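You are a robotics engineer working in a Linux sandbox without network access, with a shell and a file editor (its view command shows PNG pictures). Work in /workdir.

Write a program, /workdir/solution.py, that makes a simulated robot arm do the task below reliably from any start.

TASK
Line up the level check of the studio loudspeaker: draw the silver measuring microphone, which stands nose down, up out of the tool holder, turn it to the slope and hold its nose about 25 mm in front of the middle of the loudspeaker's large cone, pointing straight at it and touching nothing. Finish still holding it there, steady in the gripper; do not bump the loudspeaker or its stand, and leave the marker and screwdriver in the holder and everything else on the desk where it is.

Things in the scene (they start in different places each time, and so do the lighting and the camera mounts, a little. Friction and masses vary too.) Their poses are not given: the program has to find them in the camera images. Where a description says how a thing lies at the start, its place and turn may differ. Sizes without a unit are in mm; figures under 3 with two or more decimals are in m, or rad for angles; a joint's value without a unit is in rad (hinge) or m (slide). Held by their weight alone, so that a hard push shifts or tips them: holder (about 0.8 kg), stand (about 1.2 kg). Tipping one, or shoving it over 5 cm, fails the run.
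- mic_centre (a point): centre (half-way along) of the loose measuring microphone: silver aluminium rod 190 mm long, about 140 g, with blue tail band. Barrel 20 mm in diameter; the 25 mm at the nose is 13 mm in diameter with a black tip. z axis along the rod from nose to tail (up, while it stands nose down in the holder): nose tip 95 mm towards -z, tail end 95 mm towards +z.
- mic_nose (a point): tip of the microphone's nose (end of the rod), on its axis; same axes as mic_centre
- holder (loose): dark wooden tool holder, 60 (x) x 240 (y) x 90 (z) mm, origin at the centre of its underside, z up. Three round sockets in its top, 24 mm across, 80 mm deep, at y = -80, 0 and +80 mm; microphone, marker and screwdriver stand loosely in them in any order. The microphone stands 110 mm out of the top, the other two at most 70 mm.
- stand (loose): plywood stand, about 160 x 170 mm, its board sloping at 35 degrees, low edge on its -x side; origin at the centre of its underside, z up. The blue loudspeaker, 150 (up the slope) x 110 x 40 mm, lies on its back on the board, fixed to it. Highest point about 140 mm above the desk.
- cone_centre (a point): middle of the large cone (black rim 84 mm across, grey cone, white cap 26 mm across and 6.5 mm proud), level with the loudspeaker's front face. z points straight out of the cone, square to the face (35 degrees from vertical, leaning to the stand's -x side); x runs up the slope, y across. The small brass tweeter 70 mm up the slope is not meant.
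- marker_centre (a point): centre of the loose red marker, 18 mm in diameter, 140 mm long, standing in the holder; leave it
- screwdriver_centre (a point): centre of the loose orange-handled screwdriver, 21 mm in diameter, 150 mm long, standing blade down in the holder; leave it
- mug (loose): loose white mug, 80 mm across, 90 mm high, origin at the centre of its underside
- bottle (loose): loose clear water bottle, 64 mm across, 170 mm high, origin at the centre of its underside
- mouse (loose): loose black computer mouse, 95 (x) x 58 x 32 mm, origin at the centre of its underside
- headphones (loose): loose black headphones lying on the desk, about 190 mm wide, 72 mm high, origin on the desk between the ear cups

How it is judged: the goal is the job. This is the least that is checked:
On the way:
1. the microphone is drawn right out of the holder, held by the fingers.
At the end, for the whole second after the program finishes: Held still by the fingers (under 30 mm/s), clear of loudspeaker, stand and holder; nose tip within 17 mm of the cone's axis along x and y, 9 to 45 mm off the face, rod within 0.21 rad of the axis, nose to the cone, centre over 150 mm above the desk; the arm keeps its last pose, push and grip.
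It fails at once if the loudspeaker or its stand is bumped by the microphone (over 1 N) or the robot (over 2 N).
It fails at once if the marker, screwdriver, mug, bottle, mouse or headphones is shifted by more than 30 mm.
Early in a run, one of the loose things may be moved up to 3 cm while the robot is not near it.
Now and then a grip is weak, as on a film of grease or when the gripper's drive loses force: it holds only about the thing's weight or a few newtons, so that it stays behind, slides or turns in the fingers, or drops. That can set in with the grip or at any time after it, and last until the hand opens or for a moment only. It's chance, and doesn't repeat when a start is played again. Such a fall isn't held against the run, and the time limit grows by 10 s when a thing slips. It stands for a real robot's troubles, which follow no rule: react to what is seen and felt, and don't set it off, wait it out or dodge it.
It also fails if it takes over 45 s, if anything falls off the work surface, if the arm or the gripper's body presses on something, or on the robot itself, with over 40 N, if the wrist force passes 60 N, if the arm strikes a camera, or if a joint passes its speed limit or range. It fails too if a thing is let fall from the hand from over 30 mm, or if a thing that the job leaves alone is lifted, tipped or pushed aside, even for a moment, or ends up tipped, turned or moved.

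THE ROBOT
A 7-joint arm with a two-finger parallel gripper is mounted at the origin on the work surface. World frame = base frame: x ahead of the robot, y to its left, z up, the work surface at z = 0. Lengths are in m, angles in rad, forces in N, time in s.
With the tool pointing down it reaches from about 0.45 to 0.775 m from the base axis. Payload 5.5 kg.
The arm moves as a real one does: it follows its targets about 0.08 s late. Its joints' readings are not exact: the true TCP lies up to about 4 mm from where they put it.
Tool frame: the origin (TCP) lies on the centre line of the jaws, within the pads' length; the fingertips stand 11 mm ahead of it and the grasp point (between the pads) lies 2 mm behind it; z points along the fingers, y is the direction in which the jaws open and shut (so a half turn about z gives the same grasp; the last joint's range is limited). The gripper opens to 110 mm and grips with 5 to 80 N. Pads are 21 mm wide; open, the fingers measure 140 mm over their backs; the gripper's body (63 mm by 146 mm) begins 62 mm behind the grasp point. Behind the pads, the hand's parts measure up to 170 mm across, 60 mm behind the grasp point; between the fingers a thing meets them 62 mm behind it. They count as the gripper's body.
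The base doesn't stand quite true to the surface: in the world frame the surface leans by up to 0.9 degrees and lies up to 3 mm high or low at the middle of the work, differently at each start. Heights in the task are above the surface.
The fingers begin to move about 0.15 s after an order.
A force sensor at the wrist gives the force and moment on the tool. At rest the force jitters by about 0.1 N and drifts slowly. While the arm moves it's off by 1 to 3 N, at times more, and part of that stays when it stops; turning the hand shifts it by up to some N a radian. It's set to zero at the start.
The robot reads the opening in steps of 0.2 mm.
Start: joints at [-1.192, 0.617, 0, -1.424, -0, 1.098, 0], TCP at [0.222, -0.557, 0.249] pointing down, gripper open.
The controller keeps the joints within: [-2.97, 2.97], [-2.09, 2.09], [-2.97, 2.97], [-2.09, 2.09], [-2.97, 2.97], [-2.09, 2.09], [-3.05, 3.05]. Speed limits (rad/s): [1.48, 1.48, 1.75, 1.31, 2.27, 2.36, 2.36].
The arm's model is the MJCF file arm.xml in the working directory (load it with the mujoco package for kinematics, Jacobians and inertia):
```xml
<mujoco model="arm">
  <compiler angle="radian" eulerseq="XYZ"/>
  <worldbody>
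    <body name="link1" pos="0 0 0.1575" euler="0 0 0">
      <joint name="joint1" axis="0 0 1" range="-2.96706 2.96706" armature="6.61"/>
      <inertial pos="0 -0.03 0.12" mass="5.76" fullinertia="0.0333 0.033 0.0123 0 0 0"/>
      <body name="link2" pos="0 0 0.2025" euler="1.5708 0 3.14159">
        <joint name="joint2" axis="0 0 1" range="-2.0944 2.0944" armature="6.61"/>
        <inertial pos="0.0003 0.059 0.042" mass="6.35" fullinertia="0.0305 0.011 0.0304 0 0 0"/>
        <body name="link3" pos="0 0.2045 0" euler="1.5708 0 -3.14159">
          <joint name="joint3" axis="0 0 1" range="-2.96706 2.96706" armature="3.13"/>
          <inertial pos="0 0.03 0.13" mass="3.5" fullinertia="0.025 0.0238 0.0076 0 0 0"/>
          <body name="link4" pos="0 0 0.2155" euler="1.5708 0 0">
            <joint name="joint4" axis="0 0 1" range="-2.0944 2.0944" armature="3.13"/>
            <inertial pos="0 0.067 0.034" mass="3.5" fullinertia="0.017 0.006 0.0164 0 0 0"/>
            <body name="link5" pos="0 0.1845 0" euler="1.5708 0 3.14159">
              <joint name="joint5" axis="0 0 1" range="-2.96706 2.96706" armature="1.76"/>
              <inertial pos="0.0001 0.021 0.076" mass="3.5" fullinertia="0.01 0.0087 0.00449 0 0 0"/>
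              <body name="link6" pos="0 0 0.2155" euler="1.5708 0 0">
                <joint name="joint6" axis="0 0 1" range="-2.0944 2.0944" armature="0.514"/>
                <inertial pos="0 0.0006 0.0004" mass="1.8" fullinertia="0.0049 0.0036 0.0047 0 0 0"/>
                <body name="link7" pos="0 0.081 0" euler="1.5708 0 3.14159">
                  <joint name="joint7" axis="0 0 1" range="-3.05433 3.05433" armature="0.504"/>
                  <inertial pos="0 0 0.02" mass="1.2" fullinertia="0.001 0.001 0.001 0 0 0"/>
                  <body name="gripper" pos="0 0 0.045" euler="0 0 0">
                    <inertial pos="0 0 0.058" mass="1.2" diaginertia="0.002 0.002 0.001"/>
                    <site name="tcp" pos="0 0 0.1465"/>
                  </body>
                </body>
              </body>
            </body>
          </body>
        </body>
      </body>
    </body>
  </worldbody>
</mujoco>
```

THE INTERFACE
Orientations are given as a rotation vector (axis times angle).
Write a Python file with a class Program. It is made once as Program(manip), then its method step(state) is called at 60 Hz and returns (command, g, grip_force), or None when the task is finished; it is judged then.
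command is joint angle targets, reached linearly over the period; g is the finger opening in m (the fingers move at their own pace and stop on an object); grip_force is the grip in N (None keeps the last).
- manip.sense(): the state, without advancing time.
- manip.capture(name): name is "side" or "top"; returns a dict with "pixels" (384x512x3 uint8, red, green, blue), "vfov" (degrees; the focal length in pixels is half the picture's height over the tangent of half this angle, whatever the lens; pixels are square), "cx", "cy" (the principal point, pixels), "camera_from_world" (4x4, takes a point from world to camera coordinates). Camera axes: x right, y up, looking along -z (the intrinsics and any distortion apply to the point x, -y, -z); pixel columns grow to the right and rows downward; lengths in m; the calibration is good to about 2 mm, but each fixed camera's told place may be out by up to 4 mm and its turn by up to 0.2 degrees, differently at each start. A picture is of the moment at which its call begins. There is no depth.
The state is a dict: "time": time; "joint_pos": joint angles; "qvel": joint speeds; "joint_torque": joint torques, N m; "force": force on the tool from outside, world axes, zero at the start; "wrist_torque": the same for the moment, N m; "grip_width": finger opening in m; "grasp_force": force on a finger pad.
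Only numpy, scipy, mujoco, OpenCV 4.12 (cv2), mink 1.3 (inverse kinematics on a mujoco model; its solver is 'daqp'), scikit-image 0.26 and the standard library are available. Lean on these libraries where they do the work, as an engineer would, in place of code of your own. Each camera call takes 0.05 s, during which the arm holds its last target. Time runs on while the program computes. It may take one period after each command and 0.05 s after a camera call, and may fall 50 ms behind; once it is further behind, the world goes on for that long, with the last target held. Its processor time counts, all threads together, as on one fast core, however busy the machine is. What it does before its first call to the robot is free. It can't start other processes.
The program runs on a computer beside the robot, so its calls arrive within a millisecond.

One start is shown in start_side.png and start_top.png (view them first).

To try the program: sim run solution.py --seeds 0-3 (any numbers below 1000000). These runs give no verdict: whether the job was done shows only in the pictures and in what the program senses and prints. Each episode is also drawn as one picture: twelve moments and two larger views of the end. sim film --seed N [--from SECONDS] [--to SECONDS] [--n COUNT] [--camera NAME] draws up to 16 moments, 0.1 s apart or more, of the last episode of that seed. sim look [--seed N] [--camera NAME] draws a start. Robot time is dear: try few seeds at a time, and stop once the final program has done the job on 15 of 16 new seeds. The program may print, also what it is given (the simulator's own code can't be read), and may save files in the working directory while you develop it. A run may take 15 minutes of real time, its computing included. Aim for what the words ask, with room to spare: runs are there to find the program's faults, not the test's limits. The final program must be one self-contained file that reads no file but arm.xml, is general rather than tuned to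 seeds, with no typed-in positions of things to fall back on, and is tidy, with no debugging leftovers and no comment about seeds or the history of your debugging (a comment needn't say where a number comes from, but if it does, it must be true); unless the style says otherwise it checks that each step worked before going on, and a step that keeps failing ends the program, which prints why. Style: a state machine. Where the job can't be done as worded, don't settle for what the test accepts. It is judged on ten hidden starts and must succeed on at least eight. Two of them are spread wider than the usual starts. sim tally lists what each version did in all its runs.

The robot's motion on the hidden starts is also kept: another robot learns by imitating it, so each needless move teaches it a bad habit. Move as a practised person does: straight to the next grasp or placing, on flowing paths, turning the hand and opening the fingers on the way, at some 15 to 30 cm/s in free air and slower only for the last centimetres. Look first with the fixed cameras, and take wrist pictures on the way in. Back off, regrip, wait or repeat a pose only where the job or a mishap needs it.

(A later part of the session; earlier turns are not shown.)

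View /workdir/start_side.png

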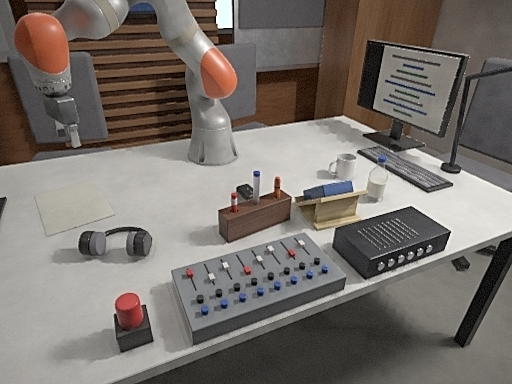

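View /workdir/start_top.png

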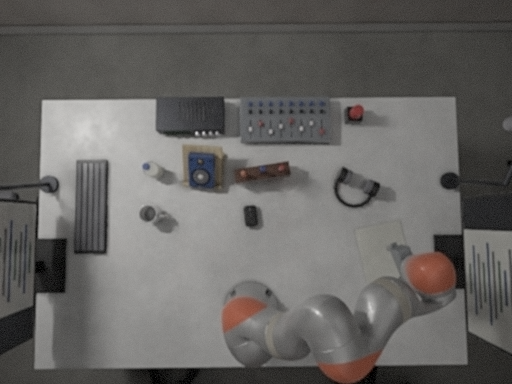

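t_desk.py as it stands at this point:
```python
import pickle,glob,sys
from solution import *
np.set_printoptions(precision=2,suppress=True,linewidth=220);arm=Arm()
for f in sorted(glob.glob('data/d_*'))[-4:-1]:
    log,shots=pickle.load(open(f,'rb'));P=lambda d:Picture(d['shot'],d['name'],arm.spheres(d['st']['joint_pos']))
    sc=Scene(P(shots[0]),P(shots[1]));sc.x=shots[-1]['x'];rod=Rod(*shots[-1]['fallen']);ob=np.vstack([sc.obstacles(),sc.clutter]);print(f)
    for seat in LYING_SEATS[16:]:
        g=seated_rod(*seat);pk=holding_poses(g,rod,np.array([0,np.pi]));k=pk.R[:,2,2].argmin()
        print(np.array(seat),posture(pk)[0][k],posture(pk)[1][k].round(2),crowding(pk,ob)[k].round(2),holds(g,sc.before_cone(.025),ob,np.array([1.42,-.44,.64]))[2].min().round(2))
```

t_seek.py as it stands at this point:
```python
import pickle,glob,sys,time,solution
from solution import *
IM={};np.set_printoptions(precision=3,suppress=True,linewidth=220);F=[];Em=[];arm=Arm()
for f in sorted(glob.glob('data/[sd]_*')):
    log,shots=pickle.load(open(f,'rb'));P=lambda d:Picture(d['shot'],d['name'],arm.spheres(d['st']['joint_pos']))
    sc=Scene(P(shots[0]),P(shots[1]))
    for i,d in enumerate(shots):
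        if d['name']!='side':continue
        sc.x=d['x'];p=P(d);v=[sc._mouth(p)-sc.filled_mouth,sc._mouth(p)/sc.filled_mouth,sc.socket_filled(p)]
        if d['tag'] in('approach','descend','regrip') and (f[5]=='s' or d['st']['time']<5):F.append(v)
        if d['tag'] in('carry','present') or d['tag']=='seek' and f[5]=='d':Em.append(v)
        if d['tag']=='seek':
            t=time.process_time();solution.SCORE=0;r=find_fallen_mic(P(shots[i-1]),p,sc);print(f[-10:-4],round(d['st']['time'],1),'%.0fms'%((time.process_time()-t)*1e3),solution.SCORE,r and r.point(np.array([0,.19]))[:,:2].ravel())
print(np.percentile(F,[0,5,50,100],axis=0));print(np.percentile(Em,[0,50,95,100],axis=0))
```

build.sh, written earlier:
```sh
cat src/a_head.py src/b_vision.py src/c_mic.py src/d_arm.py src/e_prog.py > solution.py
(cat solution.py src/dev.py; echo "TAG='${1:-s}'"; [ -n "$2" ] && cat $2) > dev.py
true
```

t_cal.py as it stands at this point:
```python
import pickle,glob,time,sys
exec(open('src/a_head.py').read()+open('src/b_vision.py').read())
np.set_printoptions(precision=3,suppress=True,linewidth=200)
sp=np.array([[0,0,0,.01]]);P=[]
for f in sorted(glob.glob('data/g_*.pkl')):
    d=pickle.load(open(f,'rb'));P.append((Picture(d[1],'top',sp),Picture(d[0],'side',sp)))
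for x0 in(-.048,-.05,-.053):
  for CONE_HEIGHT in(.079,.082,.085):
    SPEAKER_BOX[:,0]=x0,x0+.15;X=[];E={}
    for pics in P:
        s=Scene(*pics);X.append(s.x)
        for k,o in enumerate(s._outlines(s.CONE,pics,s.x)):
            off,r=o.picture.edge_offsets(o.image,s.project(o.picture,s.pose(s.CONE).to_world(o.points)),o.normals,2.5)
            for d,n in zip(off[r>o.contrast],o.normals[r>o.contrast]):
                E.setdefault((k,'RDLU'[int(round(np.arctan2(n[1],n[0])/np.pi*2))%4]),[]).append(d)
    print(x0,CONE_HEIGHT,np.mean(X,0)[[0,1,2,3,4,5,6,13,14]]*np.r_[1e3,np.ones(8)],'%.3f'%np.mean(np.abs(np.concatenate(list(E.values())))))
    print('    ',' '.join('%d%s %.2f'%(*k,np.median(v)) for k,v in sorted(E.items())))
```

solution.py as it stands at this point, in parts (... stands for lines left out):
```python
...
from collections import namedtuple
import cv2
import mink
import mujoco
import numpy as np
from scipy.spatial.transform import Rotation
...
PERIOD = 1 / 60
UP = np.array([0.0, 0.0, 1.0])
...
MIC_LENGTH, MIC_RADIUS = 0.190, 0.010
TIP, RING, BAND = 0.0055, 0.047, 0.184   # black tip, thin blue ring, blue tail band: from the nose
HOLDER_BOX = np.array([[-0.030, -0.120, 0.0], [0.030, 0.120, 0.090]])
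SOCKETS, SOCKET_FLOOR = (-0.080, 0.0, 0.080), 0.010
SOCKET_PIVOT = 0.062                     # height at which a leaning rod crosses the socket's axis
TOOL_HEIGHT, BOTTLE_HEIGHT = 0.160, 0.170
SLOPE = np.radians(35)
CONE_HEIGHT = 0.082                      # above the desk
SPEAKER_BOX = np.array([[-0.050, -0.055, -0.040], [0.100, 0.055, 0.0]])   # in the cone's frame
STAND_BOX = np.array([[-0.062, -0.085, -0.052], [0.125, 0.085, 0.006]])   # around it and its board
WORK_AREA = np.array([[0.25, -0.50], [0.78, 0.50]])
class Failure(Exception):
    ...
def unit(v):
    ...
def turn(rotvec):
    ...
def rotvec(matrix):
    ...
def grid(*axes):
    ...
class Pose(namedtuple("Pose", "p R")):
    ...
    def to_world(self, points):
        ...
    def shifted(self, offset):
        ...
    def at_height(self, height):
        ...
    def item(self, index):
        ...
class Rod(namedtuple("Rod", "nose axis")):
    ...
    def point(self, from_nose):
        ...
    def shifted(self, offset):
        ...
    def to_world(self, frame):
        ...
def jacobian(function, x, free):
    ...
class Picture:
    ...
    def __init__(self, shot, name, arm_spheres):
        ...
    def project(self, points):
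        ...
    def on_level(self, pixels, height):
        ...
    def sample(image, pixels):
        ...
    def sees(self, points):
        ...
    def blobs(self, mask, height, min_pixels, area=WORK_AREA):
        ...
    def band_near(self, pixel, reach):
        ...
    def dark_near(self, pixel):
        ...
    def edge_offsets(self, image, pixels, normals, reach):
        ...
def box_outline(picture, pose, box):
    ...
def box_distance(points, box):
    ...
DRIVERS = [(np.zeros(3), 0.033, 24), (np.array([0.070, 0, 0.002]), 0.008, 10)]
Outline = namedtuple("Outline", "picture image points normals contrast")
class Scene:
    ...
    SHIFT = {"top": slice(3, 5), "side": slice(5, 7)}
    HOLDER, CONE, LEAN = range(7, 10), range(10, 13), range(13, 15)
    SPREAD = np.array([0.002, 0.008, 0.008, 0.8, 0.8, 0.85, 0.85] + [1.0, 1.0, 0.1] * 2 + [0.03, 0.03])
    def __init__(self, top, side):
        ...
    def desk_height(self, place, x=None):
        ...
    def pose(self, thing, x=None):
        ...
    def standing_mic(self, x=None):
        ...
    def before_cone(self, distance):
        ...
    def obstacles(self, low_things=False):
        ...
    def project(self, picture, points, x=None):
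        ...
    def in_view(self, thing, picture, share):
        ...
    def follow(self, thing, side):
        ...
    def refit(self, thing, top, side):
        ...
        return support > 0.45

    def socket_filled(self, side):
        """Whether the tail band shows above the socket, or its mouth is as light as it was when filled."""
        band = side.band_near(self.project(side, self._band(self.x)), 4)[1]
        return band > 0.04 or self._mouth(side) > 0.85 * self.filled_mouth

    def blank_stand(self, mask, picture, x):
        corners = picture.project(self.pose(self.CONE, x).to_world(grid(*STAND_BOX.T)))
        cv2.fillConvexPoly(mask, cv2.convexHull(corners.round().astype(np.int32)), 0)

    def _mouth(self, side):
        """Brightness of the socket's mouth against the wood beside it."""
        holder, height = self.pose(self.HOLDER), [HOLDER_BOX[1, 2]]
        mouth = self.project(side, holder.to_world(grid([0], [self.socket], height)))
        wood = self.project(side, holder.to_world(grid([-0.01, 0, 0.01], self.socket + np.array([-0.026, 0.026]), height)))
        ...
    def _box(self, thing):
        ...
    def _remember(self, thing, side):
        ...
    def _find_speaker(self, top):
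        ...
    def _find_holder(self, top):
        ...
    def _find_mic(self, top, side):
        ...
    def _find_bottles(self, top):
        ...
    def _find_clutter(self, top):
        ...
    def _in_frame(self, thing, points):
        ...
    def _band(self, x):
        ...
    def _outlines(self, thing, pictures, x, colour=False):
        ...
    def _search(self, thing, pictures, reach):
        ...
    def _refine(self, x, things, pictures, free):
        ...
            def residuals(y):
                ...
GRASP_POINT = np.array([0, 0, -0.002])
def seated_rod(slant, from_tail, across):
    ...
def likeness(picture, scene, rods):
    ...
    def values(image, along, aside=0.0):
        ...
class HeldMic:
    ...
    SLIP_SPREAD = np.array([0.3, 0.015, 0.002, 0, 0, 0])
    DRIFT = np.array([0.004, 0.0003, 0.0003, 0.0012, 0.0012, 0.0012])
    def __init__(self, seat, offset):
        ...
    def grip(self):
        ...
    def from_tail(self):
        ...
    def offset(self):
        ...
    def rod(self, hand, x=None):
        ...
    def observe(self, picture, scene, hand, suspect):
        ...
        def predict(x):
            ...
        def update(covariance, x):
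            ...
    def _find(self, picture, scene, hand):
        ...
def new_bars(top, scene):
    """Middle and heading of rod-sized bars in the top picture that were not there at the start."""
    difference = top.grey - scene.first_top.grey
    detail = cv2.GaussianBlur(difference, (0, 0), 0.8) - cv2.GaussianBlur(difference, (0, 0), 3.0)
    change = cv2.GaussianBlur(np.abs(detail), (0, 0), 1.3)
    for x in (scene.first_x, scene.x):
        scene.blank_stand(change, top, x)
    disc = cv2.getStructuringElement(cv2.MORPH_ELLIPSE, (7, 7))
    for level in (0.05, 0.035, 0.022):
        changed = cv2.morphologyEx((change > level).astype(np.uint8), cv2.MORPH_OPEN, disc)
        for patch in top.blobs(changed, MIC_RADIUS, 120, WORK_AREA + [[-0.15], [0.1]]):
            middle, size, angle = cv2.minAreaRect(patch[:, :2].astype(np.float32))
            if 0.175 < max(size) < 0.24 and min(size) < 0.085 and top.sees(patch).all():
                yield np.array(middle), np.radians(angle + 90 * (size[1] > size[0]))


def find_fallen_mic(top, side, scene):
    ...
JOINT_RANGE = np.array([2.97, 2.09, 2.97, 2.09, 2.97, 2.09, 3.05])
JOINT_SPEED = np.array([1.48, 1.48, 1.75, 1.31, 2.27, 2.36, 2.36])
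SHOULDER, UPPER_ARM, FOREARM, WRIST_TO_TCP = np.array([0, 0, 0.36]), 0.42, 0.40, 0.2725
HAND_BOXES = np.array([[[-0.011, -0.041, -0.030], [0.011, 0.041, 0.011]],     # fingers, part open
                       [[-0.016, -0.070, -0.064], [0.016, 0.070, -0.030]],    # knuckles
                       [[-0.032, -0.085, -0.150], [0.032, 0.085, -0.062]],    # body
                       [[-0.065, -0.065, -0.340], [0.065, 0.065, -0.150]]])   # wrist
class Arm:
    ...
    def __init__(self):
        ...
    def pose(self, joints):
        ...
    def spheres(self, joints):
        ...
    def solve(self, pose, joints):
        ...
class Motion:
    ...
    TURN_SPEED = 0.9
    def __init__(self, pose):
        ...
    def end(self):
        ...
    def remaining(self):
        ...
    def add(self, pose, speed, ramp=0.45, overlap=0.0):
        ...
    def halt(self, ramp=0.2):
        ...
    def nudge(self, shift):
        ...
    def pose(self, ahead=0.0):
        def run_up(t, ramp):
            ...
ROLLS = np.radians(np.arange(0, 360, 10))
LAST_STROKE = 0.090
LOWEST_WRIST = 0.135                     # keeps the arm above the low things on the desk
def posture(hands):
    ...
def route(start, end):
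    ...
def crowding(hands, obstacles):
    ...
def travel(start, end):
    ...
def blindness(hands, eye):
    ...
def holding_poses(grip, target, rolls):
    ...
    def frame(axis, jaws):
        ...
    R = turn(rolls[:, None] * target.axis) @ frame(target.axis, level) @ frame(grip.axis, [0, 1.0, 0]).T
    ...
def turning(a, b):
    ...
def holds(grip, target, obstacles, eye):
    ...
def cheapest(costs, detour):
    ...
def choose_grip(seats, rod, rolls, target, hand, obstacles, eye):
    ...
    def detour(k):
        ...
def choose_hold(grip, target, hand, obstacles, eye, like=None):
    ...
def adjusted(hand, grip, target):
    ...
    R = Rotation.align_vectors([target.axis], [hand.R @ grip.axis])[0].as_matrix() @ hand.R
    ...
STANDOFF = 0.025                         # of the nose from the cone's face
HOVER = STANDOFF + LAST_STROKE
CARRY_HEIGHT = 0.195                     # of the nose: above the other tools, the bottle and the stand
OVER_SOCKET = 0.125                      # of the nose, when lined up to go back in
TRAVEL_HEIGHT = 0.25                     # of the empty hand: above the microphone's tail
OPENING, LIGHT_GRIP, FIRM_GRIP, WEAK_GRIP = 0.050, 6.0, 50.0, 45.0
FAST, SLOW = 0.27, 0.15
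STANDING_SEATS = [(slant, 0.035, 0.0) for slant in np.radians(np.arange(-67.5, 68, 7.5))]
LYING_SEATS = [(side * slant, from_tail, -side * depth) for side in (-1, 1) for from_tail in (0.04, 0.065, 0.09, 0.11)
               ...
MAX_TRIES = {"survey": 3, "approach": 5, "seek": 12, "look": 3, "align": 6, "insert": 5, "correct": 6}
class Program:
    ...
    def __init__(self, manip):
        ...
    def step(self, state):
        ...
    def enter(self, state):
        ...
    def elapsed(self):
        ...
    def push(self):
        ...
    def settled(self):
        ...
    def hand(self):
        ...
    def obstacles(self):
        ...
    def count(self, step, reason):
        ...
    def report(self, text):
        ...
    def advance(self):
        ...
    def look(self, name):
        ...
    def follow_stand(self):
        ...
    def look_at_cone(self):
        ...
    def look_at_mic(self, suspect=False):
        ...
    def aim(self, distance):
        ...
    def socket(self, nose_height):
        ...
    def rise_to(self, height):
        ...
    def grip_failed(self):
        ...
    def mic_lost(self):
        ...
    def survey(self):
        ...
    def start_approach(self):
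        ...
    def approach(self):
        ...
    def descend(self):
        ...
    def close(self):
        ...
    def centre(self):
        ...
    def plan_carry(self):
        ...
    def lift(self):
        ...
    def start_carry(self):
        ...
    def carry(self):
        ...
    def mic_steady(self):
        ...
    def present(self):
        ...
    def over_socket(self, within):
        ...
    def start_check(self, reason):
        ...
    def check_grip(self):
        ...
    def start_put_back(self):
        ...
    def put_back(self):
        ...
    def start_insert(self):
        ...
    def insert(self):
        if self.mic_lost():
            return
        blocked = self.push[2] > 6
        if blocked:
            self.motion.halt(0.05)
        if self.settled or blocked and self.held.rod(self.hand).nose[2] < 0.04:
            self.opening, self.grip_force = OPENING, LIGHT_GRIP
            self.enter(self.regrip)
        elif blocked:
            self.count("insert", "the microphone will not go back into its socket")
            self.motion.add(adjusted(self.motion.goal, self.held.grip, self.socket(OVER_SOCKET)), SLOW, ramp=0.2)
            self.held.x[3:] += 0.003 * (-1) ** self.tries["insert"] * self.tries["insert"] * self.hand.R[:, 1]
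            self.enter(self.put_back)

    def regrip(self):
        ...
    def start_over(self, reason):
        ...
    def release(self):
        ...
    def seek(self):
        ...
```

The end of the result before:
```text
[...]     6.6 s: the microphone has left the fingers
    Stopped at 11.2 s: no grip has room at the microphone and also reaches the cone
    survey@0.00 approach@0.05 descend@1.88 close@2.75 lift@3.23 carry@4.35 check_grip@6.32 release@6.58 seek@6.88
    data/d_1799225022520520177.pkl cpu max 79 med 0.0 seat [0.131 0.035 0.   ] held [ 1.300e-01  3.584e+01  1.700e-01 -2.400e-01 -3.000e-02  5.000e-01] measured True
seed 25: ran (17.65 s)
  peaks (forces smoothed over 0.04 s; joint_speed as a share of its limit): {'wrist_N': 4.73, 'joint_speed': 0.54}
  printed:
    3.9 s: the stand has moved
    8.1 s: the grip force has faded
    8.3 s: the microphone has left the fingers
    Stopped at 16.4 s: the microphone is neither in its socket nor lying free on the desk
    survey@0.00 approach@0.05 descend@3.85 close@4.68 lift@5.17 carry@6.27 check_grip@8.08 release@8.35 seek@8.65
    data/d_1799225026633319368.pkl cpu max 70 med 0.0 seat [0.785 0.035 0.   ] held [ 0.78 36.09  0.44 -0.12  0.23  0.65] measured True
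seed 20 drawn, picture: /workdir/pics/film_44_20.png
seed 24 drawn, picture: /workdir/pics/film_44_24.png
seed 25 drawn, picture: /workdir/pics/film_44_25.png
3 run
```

```bash
cd /workdir; cat > t_desk.py <<'E'
import pickle,glob,sys
from solution import *
np.set_printoptions(precision=2,suppress=True,linewidth=220);arm=Arm()
for f in sorted(glob.glob('data/d_*'))[-3:]:
    log,shots=pickle.load(open(f,'rb'));P=lambda d:Picture(d['shot'],d['name'],arm.spheres(d['st']['joint_pos']))
    sc=Scene(P(shots[0]),P(shots[1]));sc.x=shots[-1]['x'];print(f)
    if shots[-1]['fallen'] is None:
        top=P(shots[-2]);print(list(new_bars(top,sc)))
        d=top.grey-sc.first_top.grey;ch=cv2.GaussianBlur(np.abs(cv2.GaussianBlur(d,(0,0),.8)-cv2.GaussianBlur(d,(0,0),3.)),(0,0),1.3)
        cv2.imwrite('v.png',cv2.resize(np.hstack([np.clip(ch*2500,0,255),np.clip(top.grey*200,0,255)])[120:300].astype(np.uint8),None,fx=2,fy=2));continue
    rod=Rod(*shots[-1]['fallen']);ob=sc.obstacles(True);home=arm.pose(shots[-1]['st']['joint_pos'])
    for seat in LYING_SEATS[19::4]:
        g=seated_rod(*seat);pk=holding_poses(g,rod,np.array([0,np.pi]));k=pk.R[:,2,2].argmin();e,j,c=holds(g,sc.before_cone(.025),ob,np.array([1.42,-.44,.64]))
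        print(np.array(seat),posture(pk)[1][k].round(2),posture(pk.shifted(.31*UP))[1][k],c.min().round(2),route(home,pk.item(k).at_height(.25))[1],[route(pk.item(k).at_height(.35),e.item(i))[1] for i in np.argsort(c)[:3]],j[c.argmin()])
E
python t_desk.py
```

View /workdir/v.png

```text
data/d_1799225021626271037.pkl
[1.92 0.04 0.01] inf 0.9269880237110333 inf inf [inf, inf, inf] [ 0.23  1.49  0.   -2.28  0.37  3.12 -2.76]
[1.92 0.07 0.01] inf 0.39262562279236457 inf inf [inf, inf, inf] [ 0.23  1.52  0.   -2.21  2.75  3.12 -0.38]
[1.92 0.09 0.01] 1.18 0.0742133928686606 inf 1.2 [inf, inf, inf] [ 0.23  1.54  0.   -2.14  3.02  3.08 -0.11]
[1.92 0.11 0.01] 0.6 0.0 inf 1.2 [inf, inf, inf] [ 0.23  1.57  0.   -2.09  3.07  3.05 -0.06]
data/d_1799225022520520177.pkl
[1.92 0.04 0.01] inf 1.0619914781390576 0.24 inf [np.float64(0.0), np.float64(0.0), np.float64(0.0)] [ 0.    0.86  0.   -1.69  1.23  1.8   0.02]
[1.92 0.07 0.01] inf 0.6543832574751575 0.53 inf [np.float64(0.0), np.float64(0.0), np.float64(0.0)] [-0.    0.92 -0.   -1.64  1.22  1.8   0.02]
[1.92 0.09 0.01] inf 0.31969324117414377 1.02 inf [np.float64(0.0), np.float64(0.0), np.float64(0.0)] [-0.01  0.98 -0.   -1.58  1.22  1.8   0.02]
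[1.92 0.11 0.01] inf 0.1261857643855659 2.37 1.2 [np.float64(0.0), inf, inf] [-0.01  1.03 -0.   -1.53  1.22  1.81  0.02]
data/d_1799225026633319368.pkl
[]
```

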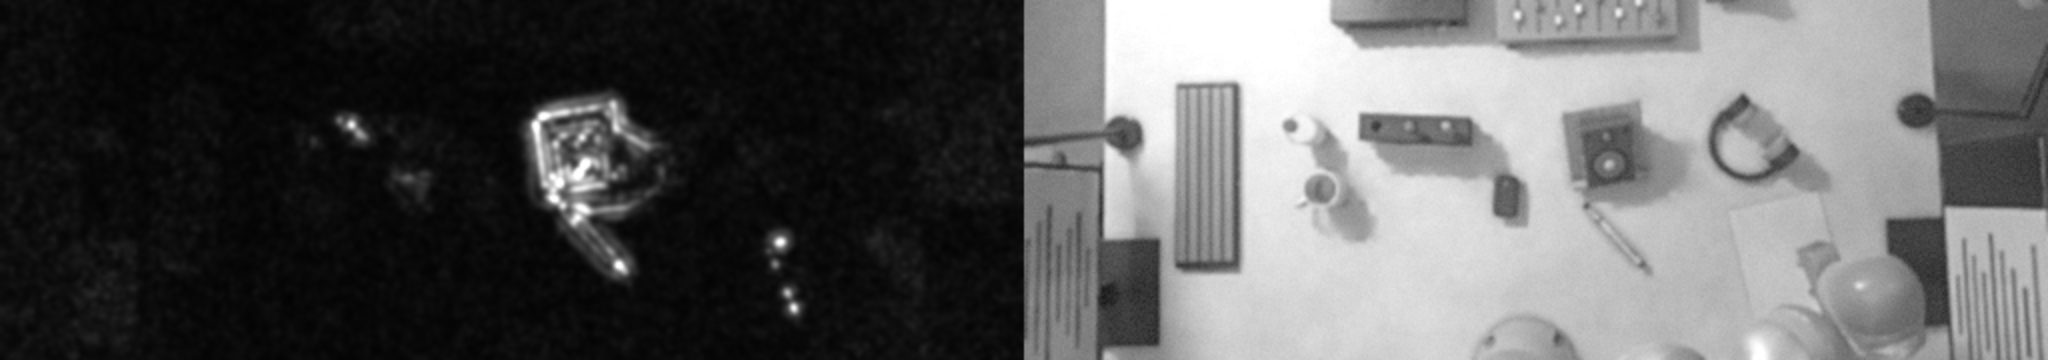

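```bash
cd /workdir; python - <<'E'
s=open('src/b_vision.py').read()
s=s.replace('''    def blank_stand(self, mask, picture, x):
        corners = picture.project(self.pose(self.CONE, x).to_world(grid(*STAND_BOX.T)))
        cv2.fillConvexPoly(mask, cv2.convexHull(corners.round().astype(np.int32)), 0)
''','''    def blank_stand(self, image, picture, x, margin=0.0):
        box = STAND_BOX + margin * np.array([[-1, -1, 0], [1, 1, 0]])
        corners = picture.project(self.pose(self.CONE, x).to_world(grid(*box.T)))
        cv2.fillConvexPoly(image, cv2.convexHull(corners.round().astype(np.int32)), 0)
''')
open('src/b_vision.py','w').write(s)
s=open('src/c_mic.py').read()
s=s.replace("scene.blank_stand(change, top, x)","scene.blank_stand(change, top, x, margin=0.02)").replace("(0.05, 0.035, 0.022)","(0.05, 0.035, 0.025, 0.018)")
open('src/c_mic.py','w').write(s)
s=open('src/e_prog.py').read()
s=s.replace('''            self.held.x[3:] += 0.003 * (-1) ** self.tries["insert"] * self.tries["insert"] * self.hand.R[:, 1]
''','''            tries = self.tries["insert"]        # feel to either side, along the jaws
            self.held.x[3:] += 0.003 * tries * (-1) ** tries * self.hand.R[:, 1]
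''')
open('src/e_prog.py','w').write(s)
E
sh build.sh; python t_seek.py | grep -v None | awk '!s[$1]++'; awk 'length>120{print FILENAME": "FNR}' solution.py; cat src/e_prog.py
```

```text
496055 7.6 11ms 0 [ 0.156 -0.008  0.344  0.022]
775440 14.2 10ms 0 [0.388 0.193 0.198 0.207]
567304 10.6 10ms 0 [ 0.45  -0.145  0.273 -0.076]
245384 9.9 11ms 0 [0.39  0.191 0.2   0.205]
102074 10.5 12ms 0 [0.492 0.064 0.32  0.143]
156538 7.0 22ms 0 [0.554 0.126 0.714 0.023]
271037 9.9 11ms 0 [0.39  0.191 0.2   0.205]
520177 7.0 22ms 0 [0.554 0.126 0.714 0.023]
[[-0.221  0.734  1.   ]
 [-0.105  0.889  1.   ]
 [ 0.01   1.014  1.   ]
[[-1.126  0.031  0.   ]
 [-0.496  0.144  0.   ]
 [-0.215  0.718  0.   ]
 [-0.154  0.798  0.   ]]
solution.py: 327
solution.py: 1242

# ---------------------------------------------------------------- the job

STANDOFF = 0.025                         # of the nose from the cone's face
HOVER = STANDOFF + LAST_STROKE
CARRY_HEIGHT = 0.195                     # of the nose: above the other tools, the bottle and the stand
OVER_SOCKET = 0.125                      # of the nose, when lined up to go back in
TRAVEL_HEIGHT = 0.25                     # of the empty hand: above the microphone's tail
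OPENING, LIGHT_GRIP, FIRM_GRIP, WEAK_GRIP = 0.050, 6.0, 50.0, 45.0
FAST, SLOW = 0.27, 0.15
STANDING_SEATS = [(slant, 0.035, 0.0) for slant in np.radians(np.arange(-67.5, 68, 7.5))]
LYING_SEATS = [(side * slant, from_tail, -side * depth) for side in (-1, 1) for from_tail in (0.04, 0.065, 0.09, 0.11)
               for slant, depth in zip(np.radians([55, 70, 90, 110]), (-0.0095, -0.0085, -0.006, -0.0085))]
MAX_TRIES = {"survey": 3, "approach": 5, "seek": 12, "look": 3, "align": 6, "insert": 5, "correct": 6}


class Program:
    """A state machine: each state is a method, run once a period until it enters another.

    survey -> approach -> descend -> close -> centre -> lift -> carry -> present -> done
    A slipping rod:  check_grip -> carry, or put_back -> insert -> regrip -> descend
    A lost rod:      release -> seek -> approach
    """

    def __init__(self, manip):
        self.manip, self.arm = manip, Arm()
        self.sensed = manip.sense()
        self.joints = self.sensed["joint_pos"].copy()
        self.home = self.arm.pose(self.joints)
        self.motion = Motion(self.home)
        self.opening, self.grip_force = self.sensed["grip_width"], LIGHT_GRIP
        self.tries = dict.fromkeys(MAX_TRIES, 0)
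        self.scene = self.top = self.side = self.held = self.fallen = None
        self.seat = self.pick = self.look_at = self.sighting = None
        self.standing = self.cone_measured = self.reachable = True
        self.slips = self.weak_periods = self.still_periods = 0
        self.enter(self.survey)

    def step(self, state):
        self.sensed = state
        self.still_periods = self.still_periods + 1 if self.motion.remaining == 0 else 0
        try:
            self.state()
            if self.state is None:
                return None
            self.advance()
        except Failure as reason:
            print(f"Stopped at {state['time']:.1f} s: {reason}")
            return None
        return self.joints, self.opening, self.grip_force

    # -- helpers

    def enter(self, state):
        self.state, self.entered = state, self.sensed["time"]
        self.force_before = self.sensed["force"].copy()

    @property
    def elapsed(self):
        return self.sensed["time"] - self.entered

    @property
    def push(self):
        """Change of the outside force since the state began."""
        return self.sensed["force"] - self.force_before

    @property
    def settled(self):
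        return self.motion.remaining == 0 and self.still_periods >= 8

    @property
    def hand(self):
        return self.arm.pose(self.sensed["joint_pos"])

    @property
    def obstacles(self):
        return self.scene.obstacles(low_things=not self.standing)

    def count(self, step, reason):
        self.tries[step] += 1
        if self.tries[step] > MAX_TRIES[step]:
            raise Failure(reason)

    def report(self, text):
        print(f"{self.sensed['time']:.1f} s: {text}")

    def advance(self):
        """Move one period along the path, or less if a joint would be too fast."""
        pose = self.motion.pose(PERIOD)
        joints = self.arm.solve(pose, self.joints)
        if np.linalg.norm(self.arm.pose(joints).p - pose.p) > 0.03:
            raise Failure("the path leaves the arm's reach")
        share = 1 / max(1.0, np.max(np.abs(joints - self.joints) / (0.75 * JOINT_SPEED * PERIOD)))
        self.joints = self.joints + share * (joints - self.joints)
        self.motion.clock += share * PERIOD

    def look(self, name):
        self.sensed = self.manip.sense()
        picture = Picture(self.manip.capture(name), name, self.arm.spheres(self.sensed["joint_pos"]))
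        setattr(self, name, picture)
        return picture

    def follow_stand(self):
        if self.scene.follow(Scene.CONE, self.side):
            self.report("the stand has moved")
            self.cone_measured = False

    def look_at_cone(self):
        """Follow the stand in the latest side picture; once moved, measure it from above when in view."""
        self.follow_stand()
        if not self.cone_measured:
            self.top.arm_spheres = self.arm.spheres(self.sensed["joint_pos"])
            if self.scene.in_view(Scene.CONE, self.top, 0.55):
                self.cone_measured = self.scene.refit(Scene.CONE, self.look("top"), self.side)

    def look_at_mic(self, suspect=False):
        return self.held.observe(self.look("side"), self.scene, self.hand, suspect)

    def aim(self, distance):
        """The rod before the cone, in the arm's coordinates."""
        return self.scene.before_cone(distance).shifted(-self.held.offset)

    def socket(self, nose_height):
        """The rod on its socket's axis, in the arm's coordinates."""
        holder = self.scene.pose(Scene.HOLDER)
        nose = holder.to_world(np.array([0, self.scene.socket, nose_height]))
        return Rod(nose - self.held.offset, holder.R[:, 2])

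    def rise_to(self, height):
        goal = self.motion.goal
        if goal.p[2] < height - 0.01:
            self.motion.add(goal.at_height(height), 0.22, overlap=0.2)

    def grip_failed(self):
        """React to empty fingers or a fading grip force."""
        self.weak_periods = self.weak_periods + 1 if self.sensed["grasp_force"] < WEAK_GRIP else 0
        if self.mic_lost():
            return True
        if self.weak_periods < 4:
            return False
        self.start_check("the grip force has faded")
        return True

    def mic_lost(self):
        lost = self.sensed["grip_width"] < 0.010
        if lost:
            self.start_over("the microphone has left the fingers")
        return lost

    # -- taking the microphone

    def survey(self):
        try:
            self.scene = Scene(self.look("top"), self.look("side"))
        except Failure as reason:
            self.count("survey", reason)
            return
        self.start_approach()

    def start_approach(self):
        self.count("approach", "the microphone could not be gripped and kept")
        if self.standing:
            seats, rod, rolls = STANDING_SEATS, self.scene.standing_mic(), ROLLS
        else:
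            seats, rod, rolls = LYING_SEATS, self.fallen, np.array([0, np.pi])
        self.seat, self.pick = choose_grip(seats, rod, rolls, self.scene.before_cone(STANDOFF),
                                           self.motion.goal, self.obstacles, self.side.eye)
        above = self.pick.at_height(TRAVEL_HEIGHT)
        self.opening, self.grip_force = OPENING, LIGHT_GRIP
        self.motion.add(above, FAST, ramp=0.55, overlap=0.2)
        self.look_at = self.motion.end - 0.25
        if self.standing:
            self.motion.add(self.pick, SLOW, overlap=0.55)
        else:
            self.motion.add(self.pick.shifted(0.015 * UP), 0.2, overlap=0.4)
            self.motion.add(self.pick, 0.03, ramp=0.3, overlap=0.3)
        self.enter(self.approach)

    def approach(self):
        if self.motion.clock < self.look_at:
            return
        self.look("side")
        self.follow_stand()
        if self.standing and self.scene.follow(Scene.HOLDER, self.side):
            self.start_over("the holder has moved")
        elif np.isinf(crowding(Pose(self.pick.p[None], self.pick.R[None]), self.obstacles)[0]):
            self.start_over("there is no longer room for this grip")
        else:
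            self.enter(self.descend)

    def descend(self):
        if np.linalg.norm(self.push) > 10:
            self.motion.halt(0.06)
            if self.standing or self.hand.p[2] > self.pick.p[2] + 0.008:
                self.start_over("the hand met something on the way down")
                return
            self.pick = self.hand.shifted(0.002 * UP)          # the fingertips have found the desk
            self.motion.add(self.pick, 0.03, ramp=0.15)
            self.enter(self.close)
            return
        if self.motion.remaining < 0.15:
            self.opening = 0.036
        if self.motion.remaining == 0:
            self.look("side")
            self.look_at_cone()
            self.enter(self.close)

    def close(self):
        self.opening = max(self.opening - 0.08 * PERIOD, 0.0)
        if self.sensed["grip_width"] > 0.033:
            self.force_before = self.sensed["force"].copy()
        if abs(self.sensed["grip_width"] - 2 * MIC_RADIUS) < 0.003 and self.sensed["grasp_force"] > 0.4 * LIGHT_GRIP:
            self.opening, self.state, self.entered = 0.0, self.centre, self.sensed["time"]
        elif self.elapsed > 1.2:
            self.start_over("the fingers did not close on the barrel")

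    def centre(self):
        """Yield along the jaws until the rod no longer leans on its socket, then grip firmly."""
        jaws = self.pick.R[:, 1]
        load = self.push @ jaws
        if self.standing and abs(load) > 0.6 and self.elapsed < 0.4:
            self.motion.nudge(np.clip(0.01 * load, -0.015, 0.015) * PERIOD * jaws)
            return
        self.grip_force = FIRM_GRIP
        self.held = HeldMic(self.seat, self.pick.p - self.motion.goal.p)
        self.slips = self.weak_periods = 0
        self.rise_to(CARRY_HEIGHT + MIC_LENGTH - self.held.from_tail)
        self.look_at = self.motion.end - 0.22
        self.reachable = self.plan_carry()
        self.enter(self.lift)

    def plan_carry(self):
        hold = choose_hold(self.held.grip, self.aim(STANDOFF), self.motion.goal,
                           self.obstacles, self.side.eye)
        if hold is not None:
            self.motion.add(hold, FAST, ramp=0.55, overlap=0.5)
        return hold is not None

    def lift(self):
        if self.grip_failed() or self.motion.clock < self.look_at or not self.mic_steady():
            return
        if self.reachable:
            self.start_carry()
        else:
            self.start_check("the cone is out of reach with this grip")

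    # -- bringing it to the cone

    def start_carry(self):
        self.look_at = self.motion.end - 0.2
        self.motion.add(adjusted(self.motion.goal, self.held.grip, self.aim(0.055)), SLOW, ramp=0.55, overlap=0.6)
        self.enter(self.carry)

    def carry(self):
        if self.grip_failed() or self.motion.clock < self.look_at or not self.mic_steady():
            return
        self.look_at_cone()
        final = adjusted(self.motion.goal, self.held.grip, self.aim(STANDOFF))
        self.motion.add(final, 0.07, ramp=0.5, overlap=0.55)
        self.enter(self.present)

    def mic_steady(self):
        self.sighting = self.look_at_mic()
        if self.sighting == "slipped":
            self.start_check("the microphone has shifted in the fingers")
        return self.sighting != "slipped"

    def present(self):
        if self.grip_failed() or not self.settled or not self.mic_steady():
            return
        if self.sighting == "unseen":
            self.count("look", "the microphone is before the cone by the arm's reckoning, but cannot be seen")
            return
        rod = self.held.rod(self.hand)
        self.look_at_cone()
        target = self.scene.before_cone(STANDOFF)
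        miss, tilt = np.linalg.norm(rod.nose - target.nose), np.linalg.norm(rod.axis - target.axis)
        if miss < 0.005 and tilt < 0.06:
            self.report(f"holding the nose {1000 * miss:.1f} mm and {tilt:.3f} rad from the aim")
            self.state = None
        else:
            self.count("correct", "the nose does not settle before the cone")
            self.motion.add(adjusted(self.motion.goal, self.held.grip, self.aim(STANDOFF)), 0.06, ramp=0.3)

    # -- mishaps

    def over_socket(self, within):
        nose = self.held.grip.to_world(self.motion.goal).nose
        return np.linalg.norm((nose - self.socket(0).nose)[:2]) < within

    def start_check(self, reason):
        """Stop, and take the nose clear of the loudspeaker or the desk."""
        self.report(reason)
        self.slips += 1
        self.motion.halt()
        nose, hover = self.held.rod(self.motion.goal).nose, self.scene.before_cone(HOVER)
        if np.linalg.norm(nose - hover.nose) < 0.12:
            short = (hover.nose - nose) @ hover.axis
            if short > 0.02:
                self.motion.add(self.motion.goal.shifted(short * hover.axis), 0.2, overlap=0.2)
        elif not self.standing:
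            self.rise_to(CARRY_HEIGHT + MIC_LENGTH - self.held.from_tail)
        self.enter(self.check_grip)

    def check_grip(self):
        """Go on with the rod as it now sits if the grip holds; otherwise put it back to grip it afresh."""
        if self.mic_lost() or not self.settled:
            return
        if self.over_socket(0.01) and self.held.rod(self.hand).nose[2] < HOLDER_BOX[1, 2]:
            self.start_insert()
            return
        self.look_at_mic(suspect=True)
        if self.sensed["grasp_force"] > WEAK_GRIP and self.held.from_tail > 0.008 and self.slips < 2:
            if self.over_socket(0.06):
                self.rise_to(CARRY_HEIGHT + MIC_LENGTH - self.held.from_tail)
            if self.plan_carry():
                self.start_carry()
                return
        self.start_put_back()

    def start_put_back(self):
        self.report("putting the microphone back to grip it afresh")
        hand = choose_hold(self.held.grip, self.socket(0.02), self.motion.goal,
                           self.obstacles, self.side.eye, self.pick if self.standing else None)
        if hand is None:
            raise Failure("the microphone slips, and cannot be put back as it now sits")
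        if not self.over_socket(0.04):
            self.motion.add(adjusted(hand, self.held.grip, self.socket(CARRY_HEIGHT)), FAST, ramp=0.55, overlap=0.3)
        self.motion.add(adjusted(hand, self.held.grip, self.socket(OVER_SOCKET)), SLOW, overlap=0.35)
        self.tries["align"] = self.tries["insert"] = 0
        self.enter(self.put_back)

    def put_back(self):
        if self.mic_lost() or not self.settled:
            return
        self.look_at_mic()
        rod, target = self.held.grip.to_world(self.hand), self.socket(OVER_SOCKET)
        if np.linalg.norm((rod.nose - target.nose)[:2]) < 0.003 and np.linalg.norm(rod.axis - target.axis) < 0.06:
            self.start_insert()
        else:
            self.count("align", "the microphone will not line up with its socket")
            self.motion.add(adjusted(self.motion.goal, self.held.grip, target), SLOW, ramp=0.3)

    def start_insert(self):
        self.motion.add(adjusted(self.motion.goal, self.held.grip, self.socket(SOCKET_FLOOR + 0.006)), 0.07, ramp=0.3)
        self.enter(self.insert)

    def insert(self):
        if self.mic_lost():
            return
        blocked = self.push[2] > 6
        if blocked:
            self.motion.halt(0.05)
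        if self.settled or blocked and self.held.rod(self.hand).nose[2] < 0.04:
            self.opening, self.grip_force = OPENING, LIGHT_GRIP
            self.enter(self.regrip)
        elif blocked:
            self.count("insert", "the microphone will not go back into its socket")
            self.motion.add(adjusted(self.motion.goal, self.held.grip, self.socket(OVER_SOCKET)), SLOW, ramp=0.2)
            tries = self.tries["insert"]        # feel to either side, along the jaws
            self.held.x[3:] += 0.003 * tries * (-1) ** tries * self.hand.R[:, 1]
            self.enter(self.put_back)

    def regrip(self):
        """With the rod back in its socket, take it again as before, without leaving it."""
        if self.sensed["grip_width"] < 0.8 * OPENING and self.elapsed < 1.0:
            return
        if self.standing and self.reachable and self.scene.socket_filled(self.look("side")):
            self.count("approach", "the microphone could not be gripped and kept")
            self.motion.add(self.pick, SLOW, ramp=0.25)
            self.enter(self.descend)
        else:
            self.start_over("looking for the microphone before gripping it again")

    def start_over(self, reason):
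        self.report(reason)
        self.motion.halt()
        self.opening, self.grip_force = OPENING, LIGHT_GRIP
        self.enter(self.release)

    def release(self):
        if self.sensed["grip_width"] > 0.8 * OPENING:
            self.rise_to(0.28)
            self.fallen = None
            self.enter(self.seek)
        elif self.elapsed > 1.5:
            raise Failure("the fingers do not open")

    def seek(self):
        """Find the microphone again: in its socket, or at rest on the desk."""
        if not self.settled:
            return
        self.count("seek", "the microphone is neither in its socket nor lying free on the desk")
        top, side = self.look("top"), self.look("side")
        self.scene.refit(Scene.HOLDER, top, side)
        self.standing = self.scene.socket_filled(side)
        before, self.fallen = self.fallen, None if self.standing else find_fallen_mic(top, side, self.scene)
        ends = np.array([0, MIC_LENGTH])
        if self.standing or before and self.fallen and np.abs(self.fallen.point(ends) - before.point(ends)).max() < 0.006:
            self.start_approach()
        elif self.fallen is None and np.linalg.norm(self.motion.goal.p - self.home.p) > 0.1:
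            self.motion.add(self.home, FAST, ramp=0.55)
        else:
            self.still_periods = -15
```

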